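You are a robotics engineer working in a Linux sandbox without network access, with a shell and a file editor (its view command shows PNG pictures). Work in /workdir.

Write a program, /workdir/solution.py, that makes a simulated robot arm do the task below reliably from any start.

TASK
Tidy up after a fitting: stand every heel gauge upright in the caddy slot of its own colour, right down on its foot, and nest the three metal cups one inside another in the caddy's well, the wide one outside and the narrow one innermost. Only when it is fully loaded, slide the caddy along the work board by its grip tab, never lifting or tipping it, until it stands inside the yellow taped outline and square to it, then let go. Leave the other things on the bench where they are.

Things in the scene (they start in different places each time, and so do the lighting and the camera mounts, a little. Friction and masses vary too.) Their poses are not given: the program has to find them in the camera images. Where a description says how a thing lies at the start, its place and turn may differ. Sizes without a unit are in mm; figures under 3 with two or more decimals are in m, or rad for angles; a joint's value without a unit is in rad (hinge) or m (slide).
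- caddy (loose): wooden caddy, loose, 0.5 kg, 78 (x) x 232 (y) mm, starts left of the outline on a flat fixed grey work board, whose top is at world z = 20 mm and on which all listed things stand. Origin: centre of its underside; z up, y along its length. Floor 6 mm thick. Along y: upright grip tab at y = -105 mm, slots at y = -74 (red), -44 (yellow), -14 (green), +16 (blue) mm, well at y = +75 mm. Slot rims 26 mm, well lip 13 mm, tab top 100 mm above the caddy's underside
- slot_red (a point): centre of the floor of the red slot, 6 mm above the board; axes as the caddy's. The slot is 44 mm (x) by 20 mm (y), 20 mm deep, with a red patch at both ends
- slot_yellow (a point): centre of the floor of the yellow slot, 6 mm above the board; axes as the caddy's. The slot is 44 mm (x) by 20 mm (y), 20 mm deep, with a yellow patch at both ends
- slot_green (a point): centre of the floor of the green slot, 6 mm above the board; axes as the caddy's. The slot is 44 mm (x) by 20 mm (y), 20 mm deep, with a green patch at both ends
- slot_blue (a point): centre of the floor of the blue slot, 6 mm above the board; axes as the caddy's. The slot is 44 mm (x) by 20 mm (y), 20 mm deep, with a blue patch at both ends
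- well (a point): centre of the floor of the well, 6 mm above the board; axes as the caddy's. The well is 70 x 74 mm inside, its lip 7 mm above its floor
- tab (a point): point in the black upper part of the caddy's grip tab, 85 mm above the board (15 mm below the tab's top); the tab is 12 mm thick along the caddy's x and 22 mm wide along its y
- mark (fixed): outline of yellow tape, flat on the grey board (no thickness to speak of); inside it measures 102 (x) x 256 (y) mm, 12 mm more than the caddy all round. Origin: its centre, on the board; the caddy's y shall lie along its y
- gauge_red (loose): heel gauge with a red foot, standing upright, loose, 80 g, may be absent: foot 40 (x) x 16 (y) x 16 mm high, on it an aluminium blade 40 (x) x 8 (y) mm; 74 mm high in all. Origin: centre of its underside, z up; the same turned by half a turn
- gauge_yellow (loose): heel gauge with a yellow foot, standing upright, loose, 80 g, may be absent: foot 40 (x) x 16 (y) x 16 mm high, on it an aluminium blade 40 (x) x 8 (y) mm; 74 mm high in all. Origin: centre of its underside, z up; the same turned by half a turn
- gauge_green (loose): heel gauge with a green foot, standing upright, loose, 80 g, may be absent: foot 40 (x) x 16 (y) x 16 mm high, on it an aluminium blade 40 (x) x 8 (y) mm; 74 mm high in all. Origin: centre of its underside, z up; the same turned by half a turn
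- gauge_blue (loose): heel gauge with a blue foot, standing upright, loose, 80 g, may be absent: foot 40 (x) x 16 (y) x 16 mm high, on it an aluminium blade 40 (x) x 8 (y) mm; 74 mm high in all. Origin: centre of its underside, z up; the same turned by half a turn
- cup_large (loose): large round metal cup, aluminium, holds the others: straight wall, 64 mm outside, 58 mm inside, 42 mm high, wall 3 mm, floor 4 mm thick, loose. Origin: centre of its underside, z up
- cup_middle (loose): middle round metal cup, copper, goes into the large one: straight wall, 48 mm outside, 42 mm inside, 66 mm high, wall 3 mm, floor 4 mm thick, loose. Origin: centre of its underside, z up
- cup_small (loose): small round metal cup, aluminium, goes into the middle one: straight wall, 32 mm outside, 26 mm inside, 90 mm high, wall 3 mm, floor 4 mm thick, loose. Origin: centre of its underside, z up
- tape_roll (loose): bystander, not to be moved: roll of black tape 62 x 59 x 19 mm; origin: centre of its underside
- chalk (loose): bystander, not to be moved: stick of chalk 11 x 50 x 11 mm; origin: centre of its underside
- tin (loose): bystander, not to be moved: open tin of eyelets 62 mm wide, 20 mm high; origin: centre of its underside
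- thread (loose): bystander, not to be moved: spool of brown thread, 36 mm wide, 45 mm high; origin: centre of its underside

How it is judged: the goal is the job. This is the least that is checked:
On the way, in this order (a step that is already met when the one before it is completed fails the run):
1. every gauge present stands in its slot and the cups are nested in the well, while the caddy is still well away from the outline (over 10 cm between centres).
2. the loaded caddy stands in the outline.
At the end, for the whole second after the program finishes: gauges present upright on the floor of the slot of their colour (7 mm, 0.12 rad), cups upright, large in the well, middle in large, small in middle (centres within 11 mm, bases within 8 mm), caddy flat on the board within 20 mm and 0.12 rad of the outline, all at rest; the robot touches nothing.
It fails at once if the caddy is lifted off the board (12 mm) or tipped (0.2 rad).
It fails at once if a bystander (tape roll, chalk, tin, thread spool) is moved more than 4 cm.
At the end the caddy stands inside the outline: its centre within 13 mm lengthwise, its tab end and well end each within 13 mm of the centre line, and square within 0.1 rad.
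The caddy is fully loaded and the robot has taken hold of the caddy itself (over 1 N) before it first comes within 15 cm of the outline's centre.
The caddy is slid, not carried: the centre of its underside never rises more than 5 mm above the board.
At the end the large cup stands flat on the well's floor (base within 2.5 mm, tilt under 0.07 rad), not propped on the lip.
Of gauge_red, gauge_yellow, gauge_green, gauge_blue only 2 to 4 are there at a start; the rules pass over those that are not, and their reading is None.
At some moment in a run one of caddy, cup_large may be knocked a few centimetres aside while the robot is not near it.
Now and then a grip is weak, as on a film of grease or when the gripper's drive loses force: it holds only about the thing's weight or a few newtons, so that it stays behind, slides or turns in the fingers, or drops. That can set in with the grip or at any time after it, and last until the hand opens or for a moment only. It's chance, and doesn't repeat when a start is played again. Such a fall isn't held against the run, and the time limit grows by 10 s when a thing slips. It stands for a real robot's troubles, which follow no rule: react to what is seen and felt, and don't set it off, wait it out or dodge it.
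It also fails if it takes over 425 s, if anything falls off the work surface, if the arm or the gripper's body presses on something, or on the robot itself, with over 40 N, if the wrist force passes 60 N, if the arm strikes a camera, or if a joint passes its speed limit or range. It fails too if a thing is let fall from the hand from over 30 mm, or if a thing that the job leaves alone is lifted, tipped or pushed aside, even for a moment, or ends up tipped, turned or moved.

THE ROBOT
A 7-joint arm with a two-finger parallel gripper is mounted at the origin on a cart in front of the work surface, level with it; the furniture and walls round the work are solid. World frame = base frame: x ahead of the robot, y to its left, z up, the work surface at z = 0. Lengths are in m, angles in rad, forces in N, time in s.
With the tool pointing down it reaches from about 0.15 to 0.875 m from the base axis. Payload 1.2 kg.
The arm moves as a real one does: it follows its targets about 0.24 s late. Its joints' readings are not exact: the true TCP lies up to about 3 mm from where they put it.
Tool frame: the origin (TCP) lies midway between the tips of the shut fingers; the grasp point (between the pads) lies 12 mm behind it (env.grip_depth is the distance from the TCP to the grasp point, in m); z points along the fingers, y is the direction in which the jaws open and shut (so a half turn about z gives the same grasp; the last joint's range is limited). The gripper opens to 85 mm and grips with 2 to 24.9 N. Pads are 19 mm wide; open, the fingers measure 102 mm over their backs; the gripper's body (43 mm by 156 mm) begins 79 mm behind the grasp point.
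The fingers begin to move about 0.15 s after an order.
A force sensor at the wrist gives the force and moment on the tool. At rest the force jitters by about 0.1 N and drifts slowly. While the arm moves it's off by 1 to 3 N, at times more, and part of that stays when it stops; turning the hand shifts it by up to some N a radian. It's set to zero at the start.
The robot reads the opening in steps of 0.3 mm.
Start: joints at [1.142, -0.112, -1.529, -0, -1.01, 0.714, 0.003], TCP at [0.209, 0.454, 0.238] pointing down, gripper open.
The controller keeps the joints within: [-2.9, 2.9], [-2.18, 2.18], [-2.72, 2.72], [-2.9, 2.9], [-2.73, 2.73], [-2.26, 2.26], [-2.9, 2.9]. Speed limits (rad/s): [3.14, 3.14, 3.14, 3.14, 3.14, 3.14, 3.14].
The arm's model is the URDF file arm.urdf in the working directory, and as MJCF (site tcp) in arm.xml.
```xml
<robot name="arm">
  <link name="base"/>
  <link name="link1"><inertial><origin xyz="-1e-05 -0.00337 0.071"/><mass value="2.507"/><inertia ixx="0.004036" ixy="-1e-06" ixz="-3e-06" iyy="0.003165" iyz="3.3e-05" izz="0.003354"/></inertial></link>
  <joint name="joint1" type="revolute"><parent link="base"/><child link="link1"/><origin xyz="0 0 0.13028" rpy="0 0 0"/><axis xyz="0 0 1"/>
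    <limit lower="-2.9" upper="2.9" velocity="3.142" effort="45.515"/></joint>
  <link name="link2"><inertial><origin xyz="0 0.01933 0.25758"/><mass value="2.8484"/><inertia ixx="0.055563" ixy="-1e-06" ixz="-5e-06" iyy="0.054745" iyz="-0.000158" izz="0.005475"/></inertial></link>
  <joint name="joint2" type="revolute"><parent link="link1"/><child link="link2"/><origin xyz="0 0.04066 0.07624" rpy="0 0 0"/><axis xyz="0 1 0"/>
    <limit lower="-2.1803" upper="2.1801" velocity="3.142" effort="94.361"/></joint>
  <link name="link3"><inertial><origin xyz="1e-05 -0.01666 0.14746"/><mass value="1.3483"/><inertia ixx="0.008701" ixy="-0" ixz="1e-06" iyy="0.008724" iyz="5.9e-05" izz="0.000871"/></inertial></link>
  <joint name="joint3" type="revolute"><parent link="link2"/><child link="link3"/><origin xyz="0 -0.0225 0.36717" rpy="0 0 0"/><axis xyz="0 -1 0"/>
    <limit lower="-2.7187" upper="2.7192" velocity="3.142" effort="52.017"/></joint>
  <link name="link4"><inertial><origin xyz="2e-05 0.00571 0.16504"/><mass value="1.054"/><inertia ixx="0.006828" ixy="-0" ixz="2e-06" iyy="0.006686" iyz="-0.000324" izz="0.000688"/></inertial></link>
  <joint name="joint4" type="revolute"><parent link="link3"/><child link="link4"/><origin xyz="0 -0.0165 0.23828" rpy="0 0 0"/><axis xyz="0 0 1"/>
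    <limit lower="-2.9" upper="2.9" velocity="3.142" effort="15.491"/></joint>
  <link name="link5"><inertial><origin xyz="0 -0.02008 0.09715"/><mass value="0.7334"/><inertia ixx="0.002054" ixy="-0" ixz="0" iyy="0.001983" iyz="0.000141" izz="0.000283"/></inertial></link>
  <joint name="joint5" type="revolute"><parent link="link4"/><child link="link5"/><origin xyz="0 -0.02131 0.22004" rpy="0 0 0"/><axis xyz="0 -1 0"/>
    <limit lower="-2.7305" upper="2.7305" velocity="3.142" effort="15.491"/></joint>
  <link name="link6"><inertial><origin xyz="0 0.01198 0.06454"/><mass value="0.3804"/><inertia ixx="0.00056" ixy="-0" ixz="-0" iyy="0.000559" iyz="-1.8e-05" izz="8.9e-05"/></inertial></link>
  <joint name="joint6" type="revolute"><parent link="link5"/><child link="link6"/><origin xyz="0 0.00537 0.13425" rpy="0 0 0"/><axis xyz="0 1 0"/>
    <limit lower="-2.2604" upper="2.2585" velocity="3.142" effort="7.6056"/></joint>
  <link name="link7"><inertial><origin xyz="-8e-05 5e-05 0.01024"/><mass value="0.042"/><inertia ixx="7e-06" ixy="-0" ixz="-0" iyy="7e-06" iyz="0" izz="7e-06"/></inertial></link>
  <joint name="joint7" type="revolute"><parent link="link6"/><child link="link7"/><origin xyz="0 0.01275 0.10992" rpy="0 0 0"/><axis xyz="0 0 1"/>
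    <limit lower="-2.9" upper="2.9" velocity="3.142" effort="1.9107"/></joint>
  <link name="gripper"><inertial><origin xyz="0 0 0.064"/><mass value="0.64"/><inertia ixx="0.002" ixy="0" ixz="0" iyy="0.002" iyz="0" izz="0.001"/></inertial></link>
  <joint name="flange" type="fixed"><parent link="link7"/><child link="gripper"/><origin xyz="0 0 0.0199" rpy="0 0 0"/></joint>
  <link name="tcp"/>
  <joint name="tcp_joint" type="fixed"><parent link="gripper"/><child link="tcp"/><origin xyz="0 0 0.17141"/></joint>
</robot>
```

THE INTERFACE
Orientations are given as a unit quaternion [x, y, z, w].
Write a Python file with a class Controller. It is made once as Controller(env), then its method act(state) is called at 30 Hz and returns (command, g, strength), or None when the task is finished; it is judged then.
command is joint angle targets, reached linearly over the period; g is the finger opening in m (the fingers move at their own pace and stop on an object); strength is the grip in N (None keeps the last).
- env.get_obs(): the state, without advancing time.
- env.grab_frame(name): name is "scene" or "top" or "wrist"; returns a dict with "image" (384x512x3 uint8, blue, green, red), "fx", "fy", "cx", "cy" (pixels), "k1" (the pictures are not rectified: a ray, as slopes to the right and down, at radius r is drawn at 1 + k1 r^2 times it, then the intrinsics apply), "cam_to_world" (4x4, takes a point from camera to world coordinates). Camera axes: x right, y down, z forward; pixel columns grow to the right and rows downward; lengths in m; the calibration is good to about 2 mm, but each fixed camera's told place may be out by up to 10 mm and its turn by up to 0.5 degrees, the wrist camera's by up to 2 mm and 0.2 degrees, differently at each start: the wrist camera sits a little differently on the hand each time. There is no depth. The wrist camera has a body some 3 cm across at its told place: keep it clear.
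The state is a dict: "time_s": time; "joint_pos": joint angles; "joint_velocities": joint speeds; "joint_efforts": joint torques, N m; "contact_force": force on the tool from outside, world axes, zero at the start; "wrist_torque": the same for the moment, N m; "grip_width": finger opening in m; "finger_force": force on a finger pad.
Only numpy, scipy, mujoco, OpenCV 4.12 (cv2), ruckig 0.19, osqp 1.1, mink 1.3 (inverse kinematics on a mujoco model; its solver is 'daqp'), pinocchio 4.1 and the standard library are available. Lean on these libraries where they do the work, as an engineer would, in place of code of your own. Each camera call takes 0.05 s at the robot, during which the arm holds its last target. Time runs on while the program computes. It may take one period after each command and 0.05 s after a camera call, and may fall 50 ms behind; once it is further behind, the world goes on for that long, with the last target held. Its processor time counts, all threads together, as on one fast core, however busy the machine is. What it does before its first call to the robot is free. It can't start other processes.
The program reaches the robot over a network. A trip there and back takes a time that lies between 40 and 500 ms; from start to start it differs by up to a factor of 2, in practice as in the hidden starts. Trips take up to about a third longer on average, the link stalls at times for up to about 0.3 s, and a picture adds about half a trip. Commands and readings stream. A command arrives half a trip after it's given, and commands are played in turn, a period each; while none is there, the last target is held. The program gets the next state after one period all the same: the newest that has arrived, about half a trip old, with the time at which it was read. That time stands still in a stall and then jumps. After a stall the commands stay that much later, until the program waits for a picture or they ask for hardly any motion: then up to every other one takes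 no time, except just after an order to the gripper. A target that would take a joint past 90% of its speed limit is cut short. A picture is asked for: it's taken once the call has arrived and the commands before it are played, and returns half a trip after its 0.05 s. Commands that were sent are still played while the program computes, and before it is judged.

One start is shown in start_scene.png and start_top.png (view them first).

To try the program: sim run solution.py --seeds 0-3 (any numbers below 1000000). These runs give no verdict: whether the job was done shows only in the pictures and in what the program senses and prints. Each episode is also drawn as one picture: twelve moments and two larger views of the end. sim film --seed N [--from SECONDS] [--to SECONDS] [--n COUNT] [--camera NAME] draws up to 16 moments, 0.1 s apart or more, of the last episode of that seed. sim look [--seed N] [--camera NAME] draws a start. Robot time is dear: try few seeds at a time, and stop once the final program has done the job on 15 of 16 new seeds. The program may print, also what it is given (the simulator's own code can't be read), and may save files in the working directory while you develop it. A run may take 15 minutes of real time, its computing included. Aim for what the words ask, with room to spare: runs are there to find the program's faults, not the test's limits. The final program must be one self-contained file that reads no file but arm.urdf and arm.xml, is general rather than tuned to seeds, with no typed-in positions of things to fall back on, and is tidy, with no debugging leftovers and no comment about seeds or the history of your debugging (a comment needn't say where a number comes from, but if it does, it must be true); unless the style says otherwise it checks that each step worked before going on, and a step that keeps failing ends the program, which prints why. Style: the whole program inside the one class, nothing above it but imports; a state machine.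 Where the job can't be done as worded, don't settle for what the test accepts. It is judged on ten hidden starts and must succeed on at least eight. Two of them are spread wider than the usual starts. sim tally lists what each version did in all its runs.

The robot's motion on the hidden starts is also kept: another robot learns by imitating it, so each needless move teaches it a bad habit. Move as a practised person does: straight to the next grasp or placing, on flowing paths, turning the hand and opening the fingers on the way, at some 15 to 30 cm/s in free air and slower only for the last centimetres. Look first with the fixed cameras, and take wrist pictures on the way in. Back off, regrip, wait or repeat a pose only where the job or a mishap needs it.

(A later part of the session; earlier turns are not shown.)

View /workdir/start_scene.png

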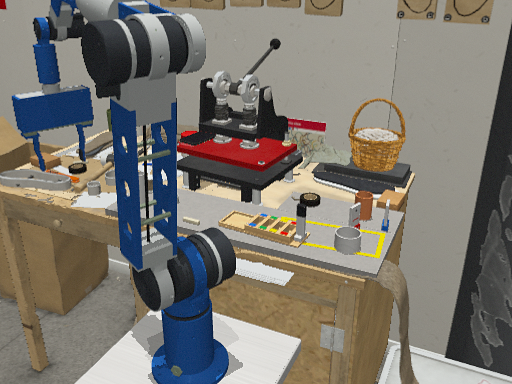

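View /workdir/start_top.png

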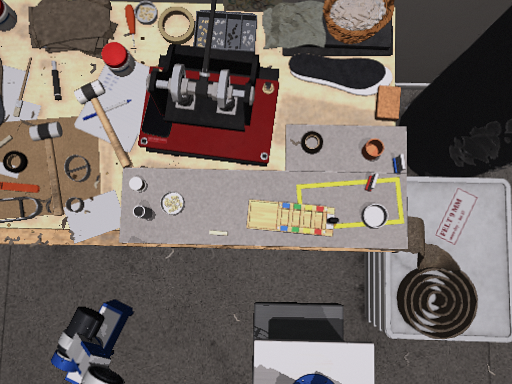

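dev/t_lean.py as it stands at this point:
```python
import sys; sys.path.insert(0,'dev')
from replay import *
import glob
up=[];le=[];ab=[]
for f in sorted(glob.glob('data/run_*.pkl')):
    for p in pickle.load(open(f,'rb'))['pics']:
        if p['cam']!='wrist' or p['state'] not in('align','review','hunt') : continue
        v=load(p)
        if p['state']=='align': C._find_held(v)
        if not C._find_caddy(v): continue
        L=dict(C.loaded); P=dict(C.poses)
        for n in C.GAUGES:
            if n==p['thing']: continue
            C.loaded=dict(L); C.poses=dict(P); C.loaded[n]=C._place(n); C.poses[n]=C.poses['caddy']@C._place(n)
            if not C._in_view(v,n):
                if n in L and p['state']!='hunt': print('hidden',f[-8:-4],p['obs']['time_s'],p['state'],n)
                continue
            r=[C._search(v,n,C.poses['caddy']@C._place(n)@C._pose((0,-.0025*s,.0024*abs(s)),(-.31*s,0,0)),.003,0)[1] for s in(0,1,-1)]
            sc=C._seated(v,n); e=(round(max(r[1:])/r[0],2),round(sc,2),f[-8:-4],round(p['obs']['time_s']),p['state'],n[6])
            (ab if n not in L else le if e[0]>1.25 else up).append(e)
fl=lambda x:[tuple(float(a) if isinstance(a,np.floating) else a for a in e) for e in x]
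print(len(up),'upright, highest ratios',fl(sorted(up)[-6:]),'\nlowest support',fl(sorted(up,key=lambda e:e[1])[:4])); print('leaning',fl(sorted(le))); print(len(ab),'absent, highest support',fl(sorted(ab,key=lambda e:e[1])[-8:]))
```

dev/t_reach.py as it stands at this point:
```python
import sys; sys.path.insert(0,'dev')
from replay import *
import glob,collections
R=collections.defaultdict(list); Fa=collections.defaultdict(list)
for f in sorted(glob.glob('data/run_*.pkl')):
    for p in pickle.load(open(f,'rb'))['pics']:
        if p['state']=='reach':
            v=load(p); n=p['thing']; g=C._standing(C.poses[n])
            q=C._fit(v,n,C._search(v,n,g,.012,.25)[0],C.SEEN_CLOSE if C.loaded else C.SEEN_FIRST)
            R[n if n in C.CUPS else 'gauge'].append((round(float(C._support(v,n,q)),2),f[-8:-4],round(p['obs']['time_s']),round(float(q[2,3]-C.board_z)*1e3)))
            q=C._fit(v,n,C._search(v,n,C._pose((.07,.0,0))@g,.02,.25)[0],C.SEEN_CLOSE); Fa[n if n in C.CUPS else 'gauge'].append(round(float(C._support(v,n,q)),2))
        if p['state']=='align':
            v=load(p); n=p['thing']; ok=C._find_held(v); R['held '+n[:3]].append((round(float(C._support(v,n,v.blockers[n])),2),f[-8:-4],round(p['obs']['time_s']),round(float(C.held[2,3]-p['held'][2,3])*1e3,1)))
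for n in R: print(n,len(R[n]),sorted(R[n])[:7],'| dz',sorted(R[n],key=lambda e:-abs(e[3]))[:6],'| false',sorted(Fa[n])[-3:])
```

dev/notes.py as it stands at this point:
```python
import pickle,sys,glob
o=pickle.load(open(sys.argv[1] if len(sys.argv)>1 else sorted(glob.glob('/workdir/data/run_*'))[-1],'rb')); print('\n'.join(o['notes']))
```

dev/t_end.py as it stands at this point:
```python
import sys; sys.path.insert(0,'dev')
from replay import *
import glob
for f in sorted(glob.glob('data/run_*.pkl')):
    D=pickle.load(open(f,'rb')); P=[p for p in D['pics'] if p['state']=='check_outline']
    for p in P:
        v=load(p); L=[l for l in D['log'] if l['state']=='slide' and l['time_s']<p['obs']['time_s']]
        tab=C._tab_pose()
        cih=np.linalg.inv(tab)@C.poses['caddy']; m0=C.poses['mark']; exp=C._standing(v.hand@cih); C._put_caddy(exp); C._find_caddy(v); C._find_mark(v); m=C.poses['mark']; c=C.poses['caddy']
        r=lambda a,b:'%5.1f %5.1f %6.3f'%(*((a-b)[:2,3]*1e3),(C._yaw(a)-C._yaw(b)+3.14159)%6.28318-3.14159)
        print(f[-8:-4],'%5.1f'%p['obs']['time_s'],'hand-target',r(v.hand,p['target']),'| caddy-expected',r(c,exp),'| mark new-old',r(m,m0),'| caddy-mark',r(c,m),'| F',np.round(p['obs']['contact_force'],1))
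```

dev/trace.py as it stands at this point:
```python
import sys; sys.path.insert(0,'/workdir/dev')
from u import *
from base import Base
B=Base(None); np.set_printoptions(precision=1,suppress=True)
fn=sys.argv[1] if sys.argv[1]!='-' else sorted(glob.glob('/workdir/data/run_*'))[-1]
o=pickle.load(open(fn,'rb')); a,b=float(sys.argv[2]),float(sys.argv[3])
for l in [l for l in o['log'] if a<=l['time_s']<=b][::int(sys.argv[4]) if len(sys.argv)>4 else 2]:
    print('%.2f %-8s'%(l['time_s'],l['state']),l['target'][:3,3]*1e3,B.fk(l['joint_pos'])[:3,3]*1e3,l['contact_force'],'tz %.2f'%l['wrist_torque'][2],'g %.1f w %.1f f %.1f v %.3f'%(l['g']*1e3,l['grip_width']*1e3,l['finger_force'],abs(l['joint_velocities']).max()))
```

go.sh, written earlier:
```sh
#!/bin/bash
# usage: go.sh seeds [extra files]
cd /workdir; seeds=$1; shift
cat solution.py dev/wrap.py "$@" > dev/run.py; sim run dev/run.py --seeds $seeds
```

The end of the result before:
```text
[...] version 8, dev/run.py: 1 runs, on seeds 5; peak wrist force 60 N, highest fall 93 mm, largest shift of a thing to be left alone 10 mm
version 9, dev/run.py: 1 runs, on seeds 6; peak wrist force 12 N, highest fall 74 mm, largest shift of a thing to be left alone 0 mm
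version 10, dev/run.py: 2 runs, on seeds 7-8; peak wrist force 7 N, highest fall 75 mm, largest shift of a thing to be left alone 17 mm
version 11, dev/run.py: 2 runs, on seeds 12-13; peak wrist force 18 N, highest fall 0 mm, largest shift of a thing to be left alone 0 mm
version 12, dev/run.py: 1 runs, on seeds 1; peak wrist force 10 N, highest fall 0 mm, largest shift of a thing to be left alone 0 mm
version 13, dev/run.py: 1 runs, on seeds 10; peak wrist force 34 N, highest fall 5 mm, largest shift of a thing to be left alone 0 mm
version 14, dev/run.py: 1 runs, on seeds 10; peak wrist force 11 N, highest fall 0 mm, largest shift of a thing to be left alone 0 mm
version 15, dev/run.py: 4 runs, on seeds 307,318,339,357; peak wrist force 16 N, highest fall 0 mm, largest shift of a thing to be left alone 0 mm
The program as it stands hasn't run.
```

```bash
cd /workdir && cat /tmp/b?.txt | python -c "
import sys,re
import numpy as np
D={}
for l in sys.stdin:
    s=l.split()[0]
    for n,a,b in re.findall(r'([a-z]{3}) +(-?\d+)/ *(-?\d+)',l):
        D.setdefault(n,[]).append((int(a),int(b),s))
for n,v in D.items():
    f=[x for x in v if x[0]>0]; m=[x for x in v if x[0]==0]
    print(n,len(f),'min found',sorted((a,s) for a,b,s in f)[:3],'| missing',len(m),'max',sorted((b,s) for a,b,s in m)[-3:], '| min margin',sorted((a-b,s) for a,b,s in f)[:3])
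"; python dev/t_lean.py 2>&1 | tail -20; python dev/t_reach.py 2>&1 | tail -20; cat dev/go.sh
```

```text
cad 93 min found [(60, '365'), (61, '317'), (62, '318')] | missing 0 max [] | min margin [(40, '10'), (40, '304'), (41, '365')]
mar 93 min found [(62, '335'), (67, '372'), (71, '306')] | missing 0 max [] | min margin [(15, '372'), (16, '300'), (16, '342')]
rol 93 min found [(62, '351'), (63, '350'), (64, '317')] | missing 0 max [] | min margin [(45, '350'), (49, '301'), (50, '362')]
mid 93 min found [(61, '8'), (68, '373'), (70, '310')] | missing 0 max [] | min margin [(40, '8'), (41, '357'), (44, '376')]
lar 93 min found [(65, '338'), (65, '6'), (66, '11')] | missing 0 max [] | min margin [(11, '11'), (18, '376'), (22, '20')]
tin 93 min found [(55, '378'), (56, '343'), (56, '376')] | missing 0 max [] | min margin [(5, '378'), (29, '340'), (30, '322')]
red 66 min found [(48, '350'), (51, '340'), (54, '314')] | missing 27 max [(24, '318'), (24, '339'), (25, '324')] | min margin [(35, '363'), (37, '306'), (37, '367')]
yel 77 min found [(43, '322'), (46, '318'), (47, '332')] | missing 16 max [(28, '362'), (28, '367'), (29, '306')] | min margin [(17, '322'), (21, '318'), (21, '353')]
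gre 78 min found [(46, '322'), (49, '352'), (54, '14')] | missing 15 max [(0, '377'), (0, '379'), (16, '357')] | min margin [(32, '303'), (32, '374'), (34, '18')]
blu 66 min found [(48, '364'), (54, '358'), (55, '357')] | missing 27 max [(18, '307'), (24, '8'), (25, '324')] | min margin [(24, '371'), (33, '360'), (35, '358')]
cha 84 min found [(50, '6'), (51, '305'), (51, '334')] | missing 9 max [(48, '8'), (49, '339'), (50, '372')] | min margin [(4, '340'), (6, '361'), (13, '350')]
thr 93 min found [(53, '307'), (55, '318'), (67, '302')] | missing 0 max [] | min margin [(18, '316'), (21, '318'), (22, '307')]
sma 93 min found [(52, '318'), (57, '366'), (60, '339')] | missing 0 max [] | min margin [(3, '318'), (11, '339'), (15, '371')]
hidden 8002 31.8 align gauge_yellow
95 upright, highest ratios [(0.73, 0.97, '8002', 18, 'align', 'r'), (0.75, 0.92, '8002', 75, 'hunt', 'y'), (0.76, 0.96, '8002', 60, 'hunt', 'r'), (0.79, 0.93, '0320', 86, 'align', 'r'), (0.8, 0.93, '8002', 60, 'hunt', 'y'), (0.83, 0.59, 'd1cb', 116, 'hunt', 'r')] 
lowest support [(0.65, 0.59, 'd1cb', 88, 'hunt', 'r'), (0.83, 0.59, 'd1cb', 116, 'hunt', 'r'), (0.56, 0.63, 'd1cb', 115, 'align', 'r'), (0.56, 0.66, 'd1cb', 106, 'align', 'r')]
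leaning [(1.33, 0.9, '896b', 52, 'align', 'g'), (1.35, 0.72, 'd1cb', 88, 'hunt', 'y'), (1.54, 0.91, 'd1cb', 106, 'align', 'y'), (1.63, 0.93, 'd1cb', 115, 'align', 'y'), (1.68, 0.9, 'd1cb', 115, 'align', 'g'), (1.7, 0.92, 'd1cb', 116, 'hunt', 'y'), (1.94, 0.91, '896b', 54, 'align', 'g'), (2.56, 0.92, '896b', 56, 'align', 'g'), (3.25, 0.88, 'd1cb', 116, 'hunt', 'g'), (3.5, 0.94, 'd607', 46, 'align', 'y')]
358 absent, highest support [(2.63, 0.31, '2472', 40, 'align', 'b'), (1.63, 0.31, 'b78b', 42, 'align', 'b'), (2.0, 0.32, 'e8de', 84, 'align', 'b'), (2.29, 0.32, 'd1cb', 47, 'align', 'b'), (0.51, 0.32, '73c2', 11, 'align', 'r'), (0.58, 0.34, '8a52', 18, 'align', 'r'), (1.5, 0.41, '7b97', 39, 'align', 'b'), (1.11, 0.43, '2472', 21, 'align', 'r')]
cup_large 16 [(0.86, '2472', 6, -2), (0.88, '0320', 4, -2), (0.92, '73c2', 6, -2), (0.93, 'b78b', 6, -2), (0.94, '896b', 6, -1), (0.95, '8a52', 5, -1), (0.95, '9288', 5, -4)] | dz [(0.97, '2473', 6, -4), (0.95, '9288', 5, -4), (0.95, 'cf85', 5, -3), (0.97, '769b', 6, -3), (0.98, '7b97', 6, -3), (0.88, '0320', 4, -2)] | false [0.46, 0.47, 0.49]
held cup 46 [(0.72, '2472', 29, 0.0), (0.74, '2472', 11, -0.2), (0.75, '0320', 30, -0.1), (0.77, '896b', 11, 0.0), (0.77, '896b', 32, -0.1), (0.77, 'd1cb', 28, -0.8), (0.79, '0320', 18, -0.1)] | dz [(0.86, '2473', 29, 0.8), (0.84, '9288', 29, 0.8), (0.87, '6599', 17, -0.8), (0.85, 'cf85', 27, 0.8), (0.88, 'e8de', 8, -0.8), (0.85, 'b78b', 31, 0.8)] | false []
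cup_middle 18 [(0.69, 'e8de', 41, -2), (0.75, 'e8de', 36, -2), (0.93, '2472', 16, -2), (0.94, '0320', 14, -2), (0.96, '896b', 17, -2), (0.96, 'd1cb', 13, -2), (0.97, 'a387', 16, -2)] | dz [(0.94, '0320', 14, -2), (0.93, '2472', 16, -2), (0.98, '2473', 15, -2), (0.98, '9288', 14, -2), (0.99, '6599', 22, -2), (0.98, 'cf85', 14, -2)] | false [0.2, 0.21, 0.21]
cup_small 15 [(0.83, '2472', 26, -2), (0.83, '896b', 28, -2), (0.87, '0320', 25, -2), (0.87, 'cf85', 24, -1), (0.88, 'b78b', 26, -2), (0.91, '8a52', 23, -2), (0.91, '9288', 25, -1)] | dz [(0.87, '0320', 25, -2), (0.83, '2472', 26, -2), (0.94, '2473', 25, -2), (0.99, 'e8de', 56, -2), (0.88, 'b78b', 26, -2), (0.94, 'd1cb', 24, -2)] | false [0.47, 0.48, 0.49]
gauge 63 [(0.36, 'b78b', 77, 0), (0.43, '8002', 73, 0), (0.55, '69ba', 29, 0), (0.57, '69ba', 63, 0), (0.61, '69ba', 92, 0), (0.83, '8002', 28, 2), (0.84, '8002', 44, 0)] | dz [(0.96, 'd1cb', 82, 2), (0.9, '896b', 39, 2), (0.95, '8a52', 32, 2), (0.95, '8a52', 79, 2), (0.88, 'd607', 42, 2), (0.83, '8002', 28, 2)] | false [0.5, 0.51, 0.55]
held gau 70 [(0.32, '9288', 38, 0.0), (0.34, 'cf85', 37, 0.0), (0.41, '0320', 67, 0.0), (0.55, '69ba', 84, -12.6), (0.57, 'd1cb', 86, 0.0), (0.57, 'd1cb', 115, 4.0), (0.59, '69ba', 56, -33.4)] | dz [(0.59, '69ba', 56, -33.4), (0.62, '69ba', 22, -32.6), (0.55, '69ba', 84, -12.6), (0.82, '8002', 32, 4.6), (0.57, 'd1cb', 115, 4.0), (0.66, '0320', 65, -3.4)] | false []
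#!/bin/bash
# usage: go.sh seeds [extra files]
cd /workdir; seeds=$1; shift
cat solution.py dev/wrap.py "$@" > dev/run.py; sim run dev/run.py --seeds $seeds
```

```bash
cd /workdir && ls -lt data | head -40; cat dev/t_reach.py; cat dev/show.py; for p in 9288 cf85 b78b; do python dev/notes.py data/run_$p*.pkl | head -40; done
```

```text
total 286908
-rw-r--r-- 1 agent agent 13800451 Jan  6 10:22 run_1799230876_73c2.pkl
-rw-r--r-- 1 agent agent 11242887 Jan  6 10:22 run_1799230876_769b.pkl
-rw-r--r-- 1 agent agent 11826544 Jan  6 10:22 run_1799230876_7b97.pkl
-rw-r--r-- 1 agent agent 11121001 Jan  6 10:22 run_1799230876_a387.pkl
-rw-r--r-- 1 agent agent 14603236 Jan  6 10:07 run_1799229916_8002.pkl
-rw-r--r-- 1 agent agent 15055657 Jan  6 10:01 run_1799229603_69ba.pkl
-rw-r--r-- 1 agent agent  9199423 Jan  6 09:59 run_1799229534_d607.pkl
-rw-r--r-- 1 agent agent 16575964 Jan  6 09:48 run_1799228817_896b.pkl
-rw-r--r-- 1 agent agent 17544169 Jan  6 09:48 run_1799228817_8a52.pkl
-rw-r--r-- 1 agent agent 18838628 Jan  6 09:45 run_1799228601_b78b.pkl
-rw-r--r-- 1 agent agent 19596030 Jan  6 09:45 run_1799228601_d1cb.pkl
-rw-r--r-- 1 agent agent 18401366 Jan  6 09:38 run_1799228203_e8de.pkl
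-rw-r--r-- 1 agent agent 10653758 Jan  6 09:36 run_1799228104_cf85.pkl
-rw-r--r-- 1 agent agent  6908591 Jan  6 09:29 run_1799227740_6599.pkl
-rw-r--r-- 1 agent agent  8355104 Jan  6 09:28 run_1799227677_9288.pkl
-rw-r--r-- 1 agent agent 12538584 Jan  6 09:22 run_17992272472.pkl
-rw-r--r-- 1 agent agent  9823635 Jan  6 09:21 run_17992272473.pkl
-rw-r--r-- 1 agent agent 24664068 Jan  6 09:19 run_17992270320.pkl
-rw-r--r-- 1 agent agent  1770589 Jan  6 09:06 s_23.pkl
-rw-r--r-- 1 agent agent  1770589 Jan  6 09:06 s_20.pkl
-rw-r--r-- 1 agent agent  1770589 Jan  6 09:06 s_19.pkl
-rw-r--r-- 1 agent agent  1770589 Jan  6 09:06 s_18.pkl
-rw-r--r-- 1 agent agent  1770589 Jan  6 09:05 s_14.pkl
-rw-r--r-- 1 agent agent  1770589 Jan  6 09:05 s_11.pkl
-rw-r--r-- 1 agent agent  1770589 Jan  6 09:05 s_10.pkl
-rw-r--r-- 1 agent agent  1770589 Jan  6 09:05 s_8.pkl
-rw-r--r-- 1 agent agent  1770589 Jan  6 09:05 s_6.pkl
-rw-r--r-- 1 agent agent  1770589 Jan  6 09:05 s_5.pkl
-rw-r--r-- 1 agent agent  1770589 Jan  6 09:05 s_2.pkl
-rw-r--r-- 1 agent agent  1770589 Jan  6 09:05 s_1.pkl
-rw-r--r-- 1 agent agent 19945873 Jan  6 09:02 p1_1799226168.pkl
-rw-r--r-- 1 agent agent  1770589 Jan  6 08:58 s_0.pkl
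import sys; sys.path.insert(0,'dev')
from replay import *
import glob,collections
R=collections.defaultdict(list); Fa=collections.defaultdict(list)
for f in sorted(glob.glob('data/run_*.pkl')):
    for p in pickle.load(open(f,'rb'))['pics']:
        if p['state']=='reach':
            v=load(p); n=p['thing']; g=C._standing(C.poses[n])
            q=C._fit(v,n,C._search(v,n,g,.012,.25)[0],C.SEEN_CLOSE if C.loaded else C.SEEN_FIRST)
            R[n if n in C.CUPS else 'gauge'].append((round(float(C._support(v,n,q)),2),f[-8:-4],round(p['obs']['time_s']),round(float(q[2,3]-C.board_z)*1e3)))
            q=C._fit(v,n,C._search(v,n,C._pose((.07,.0,0))@g,.02,.25)[0],C.SEEN_CLOSE); Fa[n if n in C.CUPS else 'gauge'].append(round(float(C._support(v,n,q)),2))
        if p['state']=='align':
            v=load(p); n=p['thing']; ok=C._find_held(v); R['held '+n[:3]].append((round(float(C._support(v,n,v.blockers[n])),2),f[-8:-4],round(p['obs']['time_s']),round(float(C.held[2,3]-p['held'][2,3])*1e3,1)))
for n in R: print(n,len(R[n]),sorted(R[n])[:7],'| dz',sorted(R[n],key=lambda e:-abs(e[3]))[:6],'| false',sorted(Fa[n])[-3:])
import sys; sys.path.insert(0,'/workdir/dev')
from mont import *
fn=sys.argv[1] if sys.argv[1]!='-' else sorted(glob.glob('/workdir/data/run_*'))[-1]
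o=pickle.load(open(fn,'rb')); a,b=float(sys.argv[2]),float(sys.argv[3])
P=[f for f in o['pics'] if a<=f['obs']['time_s']<=b]
mont([f['image'] for f in P],sys.argv[4] if len(sys.argv)>4 else '/tmp/a.png',4,['%.1f %s %s'%(f['obs']['time_s'],f['state'],f['thing']) for f in P])
Traceback (most recent call last):
  File "/workdir/dev/notes.py", line 2, in <module>
    o=pickle.load(open(sys.argv[1] if len(sys.argv)>1 else sorted(glob.glob('/workdir/data/run_*'))[-1],'rb')); print('\n'.join(o['notes']))
                  ~~~~^^^^^^^^^^^^^^^^^^^^^^^^^^^^^^^^^^^^^^^^^^^^^^^^^^^^^^^^^^^^^^^^^^^^^^^^^^^^^^^^^^^^^^^
FileNotFoundError: [Errno 2] No such file or directory: 'data/run_9288*.pkl'
Traceback (most recent call last):
  File "/workdir/dev/notes.py", line 2, in <module>
    o=pickle.load(open(sys.argv[1] if len(sys.argv)>1 else sorted(glob.glob('/workdir/data/run_*'))[-1],'rb')); print('\n'.join(o['notes']))
                  ~~~~^^^^^^^^^^^^^^^^^^^^^^^^^^^^^^^^^^^^^^^^^^^^^^^^^^^^^^^^^^^^^^^^^^^^^^^^^^^^^^^^^^^^^^^
FileNotFoundError: [Errno 2] No such file or directory: 'data/run_cf85*.pkl'
Traceback (most recent call last):
  File "/workdir/dev/notes.py", line 2, in <module>
    o=pickle.load(open(sys.argv[1] if len(sys.argv)>1 else sorted(glob.glob('/workdir/data/run_*'))[-1],'rb')); print('\n'.join(o['notes']))
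                  ~~~~^^^^^^^^^^^^^^^^^^^^^^^^^^^^^^^^^^^^^^^^^^^^^^^^^^^^^^^^^^^^^^^^^^^^^^^^^^^^^^^^^^^^^^^
FileNotFoundError: [Errno 2] No such file or directory: 'data/run_b78b*.pkl'
```

```bash
cd /workdir && awk 'length>120 {print FILENAME": "FNR": "$0}' solution.py; dev/go.sh 357,339; python dev/t_end.py | tail -20
```

```text
solution.py: 479:                 if other != name and other in self.poses and other not in self.loaded and self._upright(self.poses[other])}
solution.py: 621:                 rooms = (self._clearance(hand @ self._pose((0, 0, -back)), width + self.SPARE, name) for back in (0, 0.02))
solution.py: 624:                     if joints is not None and self._plan_put_down(np.linalg.inv(hand) @ pose, hand, joints, width) is not None:
solution.py: 634:             stance = min((self._pose(rotvec=a * np.pi / 2 * hand[:3, 1]) for a in (-1, 1)), key=lambda s: (s @ hand)[2, 2])
solution.py: 723:             return self._support(view, name, pose, 0) * self._share_seen(view, features, np.abs(features.normals[:, 1]) > 0.8)
solution.py: 823:             rough = [self._best(view, name, [self._pose(side.mean(axis=0)) @ stance], side - side.mean(axis=0), 4, {}, 40)
solution.py: 1124:                     body.add_geom(type=mujoco.mjtGeom.mjGEOM_CYLINDER, pos=part.centre, size=(part.outer, part.half[2], 0))
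seed 357: ran (74.98 s, 3.32 s of it while the program computed)
  peaks (forces smoothed over 0.04 s; joint_speed as a share of its limit): {'wrist_N': 7.18, 'joint_speed': 0.54}
  printed:
    21.2 s: cup_middle or the caddy has shifted
    73.4 s: the caddy stands in the outline with cup_large, cup_middle, cup_small, gauge_red, gauge_yellow, gauge_blue
    data/run_1799231588_602a.pkl
seed 339: ran (67.46 s, 3.16 s of it while the program computed)
  peaks (forces smoothed over 0.04 s; joint_speed as a share of its limit): {'wrist_N': 11.28, 'joint_speed': 0.44}
  printed:
    62.0 s: the caddy stands 12 mm off
    63.2 s: the caddy stands 8 mm off
    65.9 s: the caddy stands in the outline with cup_large, cup_middle, cup_small, gauge_green, gauge_blue
    data/run_1799231588_e214.pkl
seed 339 drawn, picture: /workdir/pics/film_36_339.png
seed 357 drawn, picture: /workdir/pics/film_36_357.png
2 run
e8de 111.9 hand-target  -0.5   4.2 -0.001 | caddy-expected  -0.6   0.1  0.004 | mark new-old   0.5   0.7  0.000 | caddy-mark  -1.5  -2.4  0.003 | F [-1.   0.3  8.3]
896b 108.7 hand-target   0.2   4.6 -0.000 | caddy-expected  -0.6   0.5 -0.001 | mark new-old   0.6   0.6  0.000 | caddy-mark  -2.6  -1.1 -0.001 | F [3.5 3.5 7.8]
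8a52  91.6 hand-target   4.1   4.8 -0.005 | caddy-expected   0.5   0.1 -0.001 | mark new-old   0.9   0.1  0.001 | caddy-mark   3.7  -0.7 -0.014 | F [2.2 3.7 5.5]
8a52  92.7 hand-target   3.9   0.2 -0.011 | caddy-expected   0.7   0.4 -0.003 | mark new-old  -0.0   0.0  0.000 | caddy-mark   2.1  -2.8 -0.009 | F [2.8 2.3 5. ]
73c2  78.2 hand-target   6.0   7.1 -0.004 | caddy-expected   2.0  -0.5 -0.003 | mark new-old   0.5  -0.5  0.001 | caddy-mark   9.3   2.1 -0.011 | F [4.1 0.7 6.8]
73c2  79.4 hand-target   9.7   4.7 -0.011 | caddy-expected   2.2  -0.2 -0.000 | mark new-old   0.0  -0.0  0.000 | caddy-mark   6.5  -2.3 -0.005 | F [ 5.4 -0.1  5.9]
73c2  80.5 hand-target   4.3  -0.8 -0.002 | caddy-expected   3.5   0.0 -0.003 | mark new-old   0.0  -0.0  0.000 | caddy-mark  -3.7  -5.0  0.004 | F [ 5.7 -2.5  3. ]
769b  68.1 hand-target  -0.5   5.6 -0.002 | caddy-expected  -0.1   0.2  0.001 | mark new-old   1.5   1.3 -0.002 | caddy-mark  -1.6  -1.3 -0.001 | F [-1.5  5.3  8.3]
7b97  67.3 hand-target  -0.4  -1.1 -0.002 | caddy-expected  -0.8   0.7 -0.006 | mark new-old   0.2   1.1  0.001 | caddy-mark  -4.2  -7.8 -0.009 | F [-0.1 -2.6 -5.2]
7b97  68.5 hand-target   0.8  -0.3  0.005 | caddy-expected  -1.1   0.4 -0.004 | mark new-old   0.0  -0.1 -0.000 | caddy-mark  -0.1   3.0  0.004 | F [-0.  -2.2 -5.7]
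a387  60.9 hand-target  -5.9  10.7  0.019 | caddy-expected   0.9  -0.4  0.006 | mark new-old   0.2   0.3  0.001 | caddy-mark -10.0   5.2  0.023 | F [0.4 3.6 9.3]
a387  62.2 hand-target -12.3   6.5  0.023 | caddy-expected   0.4  -0.1  0.012 | mark new-old   0.1   0.0 -0.001 | caddy-mark  -5.8  -1.9  0.017 | F [-3.1  1.5 12.3]
a387  63.4 hand-target -12.0   1.8  0.017 | caddy-expected  -0.4   0.6  0.010 | mark new-old   0.0   0.1 -0.000 | caddy-mark  -0.0  -3.4  0.007 | F [-2.2 -0.5  8.4]
602a  72.1 hand-target  -0.4   2.4  0.004 | caddy-expected   2.2  -0.1  0.003 | mark new-old   0.6  -0.7  0.001 | caddy-mark   1.4  -1.4 -0.002 | F [ 2.9 -1.2 -1.3]
e214  62.0 hand-target  -5.8  10.8  0.019 | caddy-expected   0.9  -0.7  0.005 | mark new-old   0.4  -0.0  0.001 | caddy-mark  -9.5   6.0  0.021 | F [0.2 2.4 6.4]
e214  63.2 hand-target -12.6   6.8  0.023 | caddy-expected   0.5  -0.5  0.010 | mark new-old   0.1   0.0 -0.001 | caddy-mark  -6.6  -1.6  0.015 | F [-1.6  1.1  7.7]
e214  64.4 hand-target -12.8   2.7  0.015 | caddy-expected  -0.1   0.2  0.008 | mark new-old  -0.0   0.1  0.001 | caddy-mark   0.4  -3.4  0.001 | F [-2.  -0.8  1.9]
```

View /workdir/pics/film_36_339.png

```bash
cd /workdir && python dev/trace.py data/run_1799231588_e214.pkl 56 67.5 6; python dev/notes.py data/run_1799231588_602a.pkl
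```

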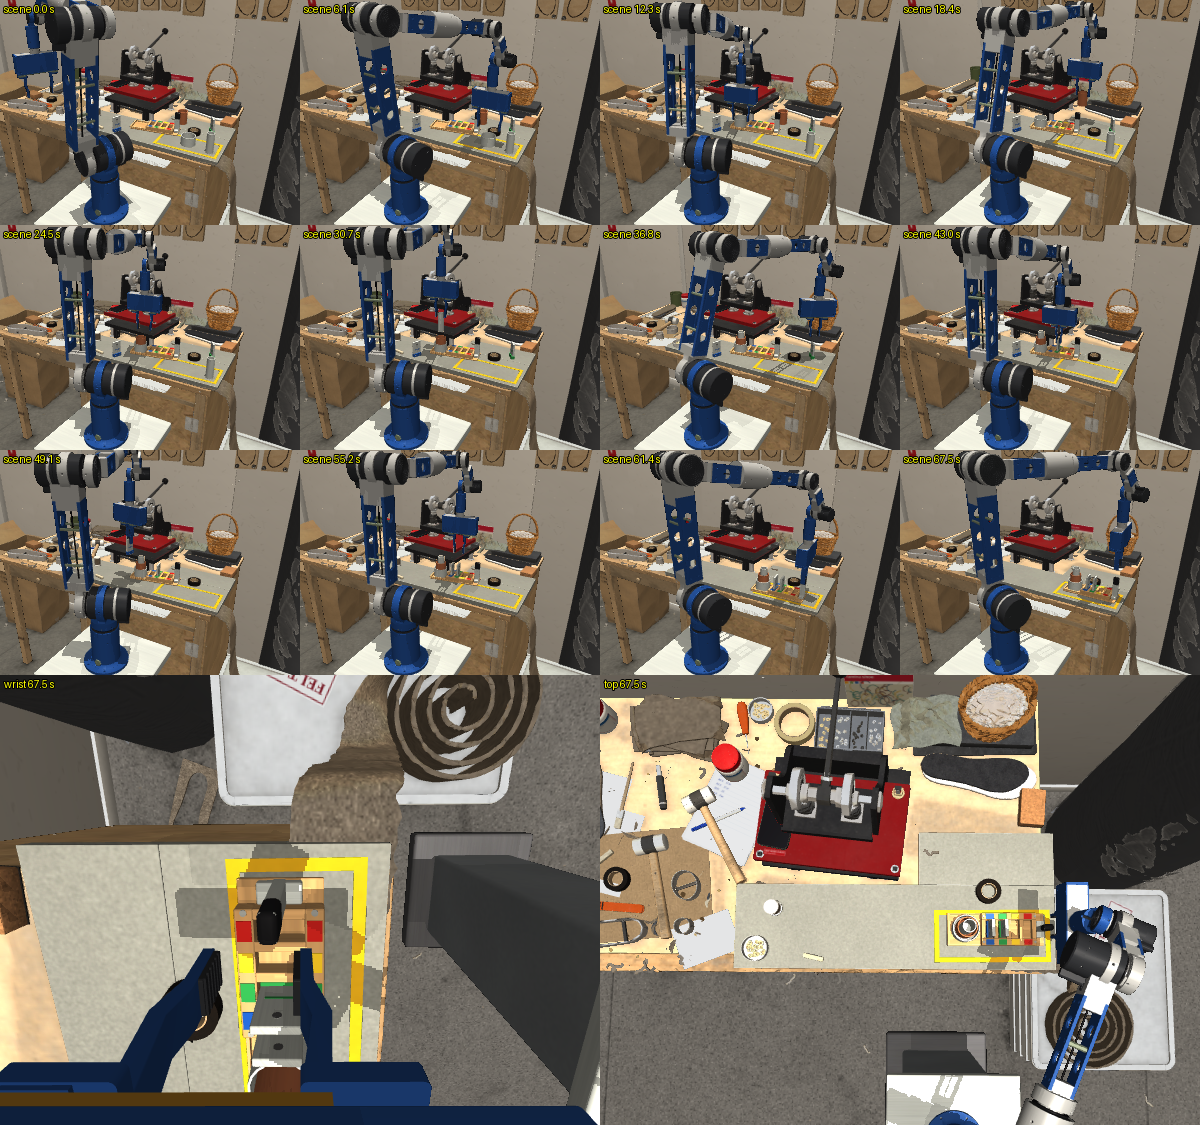

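```text
56.01 reach_tab [560.6  -5.7 154.6] [554.2  33.4 157.2] [ 0.1 -1.2  1.2] tz 0.03 g 36.0 w 36.0 f 0.0 v 1.250
56.21 reach_tab [560.9  -7.6 150.4] [556.7  17.6 157.3] [ 0.2 -1.4 -1.2] tz 0.05 g 36.0 w 36.0 f 0.0 v 1.260
56.42 grasp_tab [560.9  -7.6 148. ] [558.9   1.6 157.3] [ 1.3 -2.4 -0.1] tz 0.04 g 36.0 w 36.0 f 0.0 v 0.893
57.19 grasp_tab [561.8  -7.8 138.7] [560.5  -8.  148.6] [ 1.  -1.3  0. ] tz 0.06 g 36.0 w 36.0 f 0.0 v 0.014
57.38 grasp_tab [561.8  -7.8 110.5] [560.7  -7.7 148.2] [ 0.8 -1.1 -0.2] tz 0.04 g 36.0 w 36.0 f 0.0 v 0.003
57.58 grasp_tab [561.8  -7.8  93.3] [561.6  -7.6 146.2] [ 0.8 -1.2 -0.1] tz 0.06 g 36.0 w 36.0 f 0.0 v 0.046
57.78 grasp_tab [561.8  -7.8  92.6] [562.1  -7.6 130.7] [ 0.6 -1.2  0.8] tz 0.04 g 36.0 w 36.0 f 0.0 v 0.160
57.99 grasp_tab [561.8  -7.8  92.6] [561.4  -7.6 105.5] [ 0.1 -1.4 -0.5] tz 0.07 g 0.0 w 36.0 f 0.0 v 0.123
58.19 grasp_tab [561.8  -7.8  92.6] [561.7  -7.6  95. ] [ 0.9 -1.5  0.2] tz 0.05 g 0.0 w 36.0 f 0.0 v 0.033
58.39 grasp_tab [561.8  -7.8  92.6] [562.   -7.6  93.3] [ 0.9 -1.3  0.2] tz 0.05 g 0.0 w 29.0 f 0.0 v 0.008
58.58 slide    [561.6  -7.8  92.6] [561.5  -7.7  93. ] [ 0.3 -0.9  1. ] tz 0.05 g 0.0 w 12.0 f 24.9 v 0.008
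58.80 slide    [550.4  -7.8  92.5] [561.5  -7.7  93. ] [ 0.1 -1.1  1.2] tz 0.05 g 0.0 w 12.0 f 24.9 v 0.006
58.99 slide    [531.7  -7.8  92.4] [561.5  -7.7  93. ] [-0.3 -0.9  2.2] tz 0.04 g 0.0 w 12.0 f 24.9 v 0.003
59.19 slide    [513.   -7.8  92.5] [561.6  -7.7  92.9] [ 1.9 -1.1  4.9] tz 0.06 g 0.0 w 12.0 f 25.0 v 0.104
59.39 slide    [494.3  -8.2  92.6] [554.3  -8.9  93.7] [ 4.4 -1.9  4.3] tz -0.06 g 0.0 w 12.0 f 24.9 v 0.207
59.60 slide    [480.3 -22.1  92.7] [528.9  -8.   93. ] [ 2.8 -3.1  5.3] tz -0.14 g 0.0 w 12.0 f 25.0 v 0.246
59.77 slide    [479.5 -46.1  92.8] [513.9  -7.9  93.2] [ 5.2 -1.8  2.3] tz -0.28 g 0.0 w 12.0 f 25.0 v 0.241
59.98 slide    [479.5 -70.1  92.8] [492.1  -8.7  93. ] [ 3.8 -0.5  4.4] tz -0.24 g 0.0 w 12.0 f 25.0 v 0.194
60.19 slide    [479.5 -94.1  93. ] [479.8 -20.2  92.9] [1.8 3.2 5.9] tz -0.04 g 0.0 w 12.0 f 24.9 v 0.152
60.38 slide    [ 479.5 -118.1   93.2] [476.6 -38.3  92.9] [-1.2  3.   6.5] tz 0.09 g 0.0 w 12.0 f 24.9 v 0.226
60.58 slide    [ 479.5 -142.1   93.5] [474.9 -60.4  92.9] [1.3 2.4 8.6] tz 0.09 g 0.0 w 12.0 f 24.9 v 0.245
60.77 slide    [ 479.5 -166.1   93.8] [474.4 -81.9  92.9] [0.6 2.8 9.1] tz 0.07 g 0.0 w 12.0 f 25.0 v 0.242
60.98 slide    [ 479.5 -189.9   94.2] [ 474.3 -106.6   92.9] [0.2 2.4 8.5] tz 0.10 g 0.0 w 12.0 f 25.0 v 0.237
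61.19 slide    [ 479.5 -203.4   94.4] [ 474.1 -132.2   92.9] [1.  2.4 7.1] tz 0.12 g 0.0 w 12.0 f 25.0 v 0.232
61.39 slide    [ 479.5 -203.8   94.6] [ 474.  -155.8   92.9] [0.6 4.  8.6] tz 0.12 g 0.0 w 12.0 f 25.0 v 0.227
62.13 slide    [ 480.3 -204.6   94.7] [ 473.5 -196.7   92.9] [0.4 2.4 6.6] tz 0.12 g 0.0 w 12.0 f 25.0 v 0.003
62.33 slide    [ 486.3 -207.5   94.9] [ 473.5 -196.8   92.9] [0.5 2.5 6.4] tz 0.13 g 0.0 w 12.0 f 25.0 v 0.002
62.52 slide    [ 488.9 -207.5   95.1] [ 473.5 -196.8   92.9] [0.1 2.6 6.4] tz 0.14 g 0.0 w 12.0 f 25.0 v 0.006
62.73 slide    [ 488.9 -207.5   95.1] [ 473.8 -197.4   93. ] [-0.7  2.8  7.5] tz 0.21 g 0.0 w 12.0 f 25.1 v 0.032
63.51 slide    [ 491.4 -205.3   95.4] [ 477.  -201.3   93. ] [-2.2  1.1  7.3] tz 0.30 g 0.0 w 12.0 f 25.1 v 0.003
63.71 slide    [ 494.4 -205.1   95.6] [ 477.1 -201.3   93. ] [-2.2  1.   7.3] tz 0.30 g 0.0 w 12.0 f 25.1 v 0.003
63.91 slide    [ 494.4 -205.1   95.7] [ 477.1 -201.3   93. ] [-2.6  0.2  8.3] tz 0.32 g 0.0 w 12.0 f 25.1 v 0.015
64.68 leave    [ 494.4 -205.1   95.7] [ 490.3 -204.3   93. ] [-2.  -1.2  1.5] tz 0.30 g 36.0 w 12.0 f 25.5 v 0.027
64.88 leave    [ 494.4 -205.1   95.7] [ 492.9 -205.    93.6] [-1.5 -1.2 -1.1] tz 0.28 g 36.0 w 12.0 f 25.1 v 0.009
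65.08 leave    [ 494.4 -205.1   95.9] [ 499.6 -206.5   96.1] [ 0.8 -1.3  0.8] tz 0.03 g 36.0 w 20.9 f 0.0 v 0.032
65.28 leave    [ 494.4 -205.1  109.2] [ 500.4 -205.7   96.8] [ 0.4 -1.5 -0. ] tz 0.05 g 36.0 w 35.7 f 0.0 v 0.007
65.46 leave    [ 494.4 -205.1  140.1] [ 500.6 -205.6   96.8] [ 0.7 -1.4 -0.3] tz 0.05 g 36.0 w 36.0 f 0.0 v 0.004
65.67 leave    [ 494.4 -205.1  163.2] [ 497.8 -204.4   98.8] [ 0.6 -1.5 -0.6] tz 0.06 g 36.0 w 36.0 f 0.0 v 0.093
65.88 done     [ 494.4 -205.1  165.7] [ 496.2 -204.2  119.1] [ 0.2 -0.1 -1. ] tz 0.03 g 36.0 w 36.0 f 0.0 v 0.192
  0.00 survey None cpu 1.29
  2.42 reach cup_large cpu 0.01
  6.20    sup cup_large 0.92 [ 653.8 -156.    17.8] yaw -0.000 up 1.000
  6.20 grasp cup_large cpu 0.05
  7.84 carry cup_large cpu 0.02
 10.93    sup cup_large 0.89 [505.  267.   93.7] yaw 0.265 up 1.000
 10.93    sup cup_large 0.89 [505.1 267.   93.8] yaw 0.265 up 1.000
 10.93    sup cup_large 0.89 [505.  267.   93.7] yaw 0.265 up 1.000
 10.93    held [ 0.  0. 25.] -> [ 0.6  2.9 24.3] pitch 0.000
 10.93    sup caddy 0.92 [521. 192.  20.] yaw 0.266 up 1.000
 10.93 seat cup_large cpu 0.11
 13.62 reach cup_middle cpu 0.03
 16.62    sup cup_middle 0.98 [ 452.8 -167.5   18.4] yaw 0.000 up 1.000
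 16.62 grasp cup_middle cpu 0.09
 18.18 carry cup_middle cpu 0.02
 21.18    sup cup_middle 0.90 [500.7 264.8 109.9] yaw 0.266 up 1.000
 21.18    sup cup_middle 0.91 [500.6 264.8 109.7] yaw 0.266 up 1.000
 21.18    sup cup_middle 0.90 [500.7 264.8 109.9] yaw 0.266 up 1.000
 21.18    held [ 0.  0. 45.] -> [ 0.7  2.8 45.2] pitch 0.000
 21.18    sup caddy 0.22 [521.7 184.7  18.9] yaw 0.267 up 1.000
 21.18    sup caddy 0.96 [529.6 156.4  20.1] yaw 0.266 up 1.000
 21.18    sup cup_large 0.85 [509.7 230.5  22.8] yaw 0.266 up 1.000
 21.18 carry cup_middle cpu 0.24
 22.64    sup cup_middle 0.89 [511.  228.4  95.7] yaw 0.259 up 1.000
 22.64    sup cup_middle 0.89 [510.9 228.4  95.5] yaw 0.258 up 1.000
 22.64    sup cup_middle 0.89 [511.  228.4  95.7] yaw 0.259 up 1.000
 22.64    held [ 0.7  2.8 45.2] -> [ 0.8  2.8 45.3] pitch 0.000
 22.64    sup caddy 0.95 [529.7 156.6  20.6] yaw 0.263 up 1.000
 22.64    sup cup_large 0.87 [510.9 231.2  24.5] yaw 0.263 up 1.000
 22.64 seat cup_middle cpu 0.15
 25.80 reach cup_small cpu 0.01
 28.27    sup cup_small 0.98 [475.2 -62.1  18.6] yaw -0.001 up 1.000
 28.27 grasp cup_small cpu 0.06
 29.82 carry cup_small cpu 0.02
 32.48    sup cup_small 0.87 [510.7 231.2 134.2] yaw 0.262 up 1.000
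 32.48    sup cup_small 0.87 [510.7 231.2 134.2] yaw 0.262 up 1.000
 32.48    sup cup_small 0.87 [510.7 231.2 134.2] yaw 0.262 up 1.000
 32.48    held [ 0.  0. 69.] -> [ 0.7  1.8 69. ] pitch 0.000
 32.48    sup caddy 0.95 [529.5 156.2  19.3] yaw 0.265 up 1.000
 32.48    sup cup_large 0.94 [510.4 231.2  24.6] yaw 0.265 up 1.000
 32.48    sup cup_middle 0.96 [512.1 230.9  28.6] yaw 0.265 up 1.000
 32.48 seat cup_small cpu 0.18
 35.28 reach gauge_red cpu 0.01
 37.95    sup gauge_red 0.97 [644.  -74.9  19.9] yaw -0.558 up 1.000
 37.95 grasp gauge_red cpu 0.07
 39.48 carry gauge_red cpu 0.00
 41.88    sup gauge_red 0.78 [548.5  87.3 148.6] yaw 0.263 up 1.000
 41.88    sup gauge_red 0.79 [548.6  87.3 149.2] yaw 0.263 up 1.000
 41.88    sup gauge_red 0.78 [548.5  87.3 148.6] yaw 0.263 up 1.000
 41.88    held [ 0.  0. 51.] -> [ 0.5  2.4 50.9] pitch 0.000
 41.88    sup caddy 0.97 [529.5 157.3  18.9] yaw 0.263 up 1.000
 41.88    sup cup_large 0.96 [510.1 232.7  24. ] yaw 0.263 up 1.000
 41.88    sup cup_small 0.99 [512.8 231.7  31.6] yaw 0.263 up 1.000
 41.88 seat gauge_red cpu 0.15
 44.36 reach gauge_yellow cpu 0.01
 47.07    sup gauge_yellow 0.93 [ 486.9 -226.    19.1] yaw 0.011 up 1.000
 47.07 grasp gauge_yellow cpu 0.06
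 48.61 carry gauge_yellow cpu 0.01
 51.28    sup gauge_yellow 0.76 [539.  110.6 147.1] yaw 0.256 up 1.000
 51.28    sup gauge_yellow 0.75 [539.4 110.6 148.3] yaw 0.257 up 1.000
 51.28    sup gauge_yellow 0.76 [539.  110.6 147.1] yaw 0.256 up 1.000
 51.28    held [ 0.  0. 51.] -> [ 0.1  2.5 50.9] pitch 0.000
 51.28    sup caddy 0.97 [529.7 157.1  19.3] yaw 0.265 up 1.000
 51.28    sup cup_large 0.97 [510.3 232.6  24. ] yaw 0.265 up 1.000
 51.28    sup gauge_red 0.93 [549.1  85.7  25.3] yaw 0.265 up 1.000
 51.28    sup gauge_red 0.93 [548.9  85.5  25.5] yaw 0.271 up 1.000
 51.28 seat gauge_yellow cpu 0.17
 53.99 reach gauge_blue cpu 0.01
 56.54    sup gauge_blue 0.97 [525.7 380.2  19.5] yaw -0.709 up 1.000
 56.54 grasp gauge_blue cpu 0.07
 58.08 carry gauge_blue cpu 0.00
 60.45    sup gauge_blue 0.79 [527.5 175.8 156.3] yaw 0.241 up 1.000
 60.45    sup gauge_blue 0.79 [527.7 175.8 156.9] yaw 0.242 up 1.000
 60.45    sup gauge_blue 0.79 [527.5 175.8 156.3] yaw 0.241 up 1.000
 60.45    held [-0.  0. 51.] -> [ 0.2  2.5 50.9] pitch 0.000
 60.45    sup caddy 0.96 [529.6 156.4  19.3] yaw 0.265 up 1.000
 60.45    sup cup_large 0.97 [510.6 231.4  24.7] yaw 0.266 up 1.000
 60.45    sup gauge_red 0.93 [549.   85.   25.3] yaw 0.265 up 1.000
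 60.45    sup gauge_red 0.92 [548.7  85.   25.3] yaw 0.278 up 1.000
 60.45    sup gauge_yellow 0.90 [541.1 114.   25.3] yaw 0.265 up 1.000
 60.45    sup gauge_yellow 0.90 [541.  114.   25.3] yaw 0.286 up 1.000
 60.45 seat gauge_blue cpu 0.18
 63.08 review caddy cpu 0.00
 64.72    sup caddy 0.96 [529.6 156.8  19.4] yaw 0.264 up 1.000
 64.72    sup cup_large 0.97 [510.3 232.1  24.1] yaw 0.264 up 1.000
 64.72    sup cup_middle 0.98 [511.7 232.3  27.8] yaw 0.264 up 1.000
 64.72    sup cup_small 1.00 [512.6 232.2  31.4] yaw 0.264 up 1.000
 64.72    sup gauge_red 0.93 [548.9  85.4  25.4] yaw 0.264 up 1.000
 64.72    sup gauge_red 0.92 [548.6  85.4  25.3] yaw 0.271 up 1.000
 64.72    sup gauge_yellow 0.90 [541.1 114.3  25.4] yaw 0.264 up 1.000
 64.72    sup gauge_yellow 0.89 [541.  114.3  25.5] yaw 0.279 up 1.000
 64.72    sup gauge_blue 0.89 [525.4 172.2  25.4] yaw 0.264 up 1.000
 64.72    sup gauge_blue 0.89 [525.2 172.   25.4] yaw 0.256 up 1.000
 64.72 reach_tab caddy cpu 0.22
 67.16    sup caddy 0.90 [533.4 156.1  18.7] yaw 0.262 up 1.000
 67.16 grasp_tab caddy cpu 0.09
 68.92 slide caddy cpu 0.00
 72.09    sup caddy 0.79 [ 479.4 -106.6   19.7] yaw -0.082 up 1.000
 72.09 leave caddy cpu 0.08
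 73.43 done caddy cpu 0.00
```

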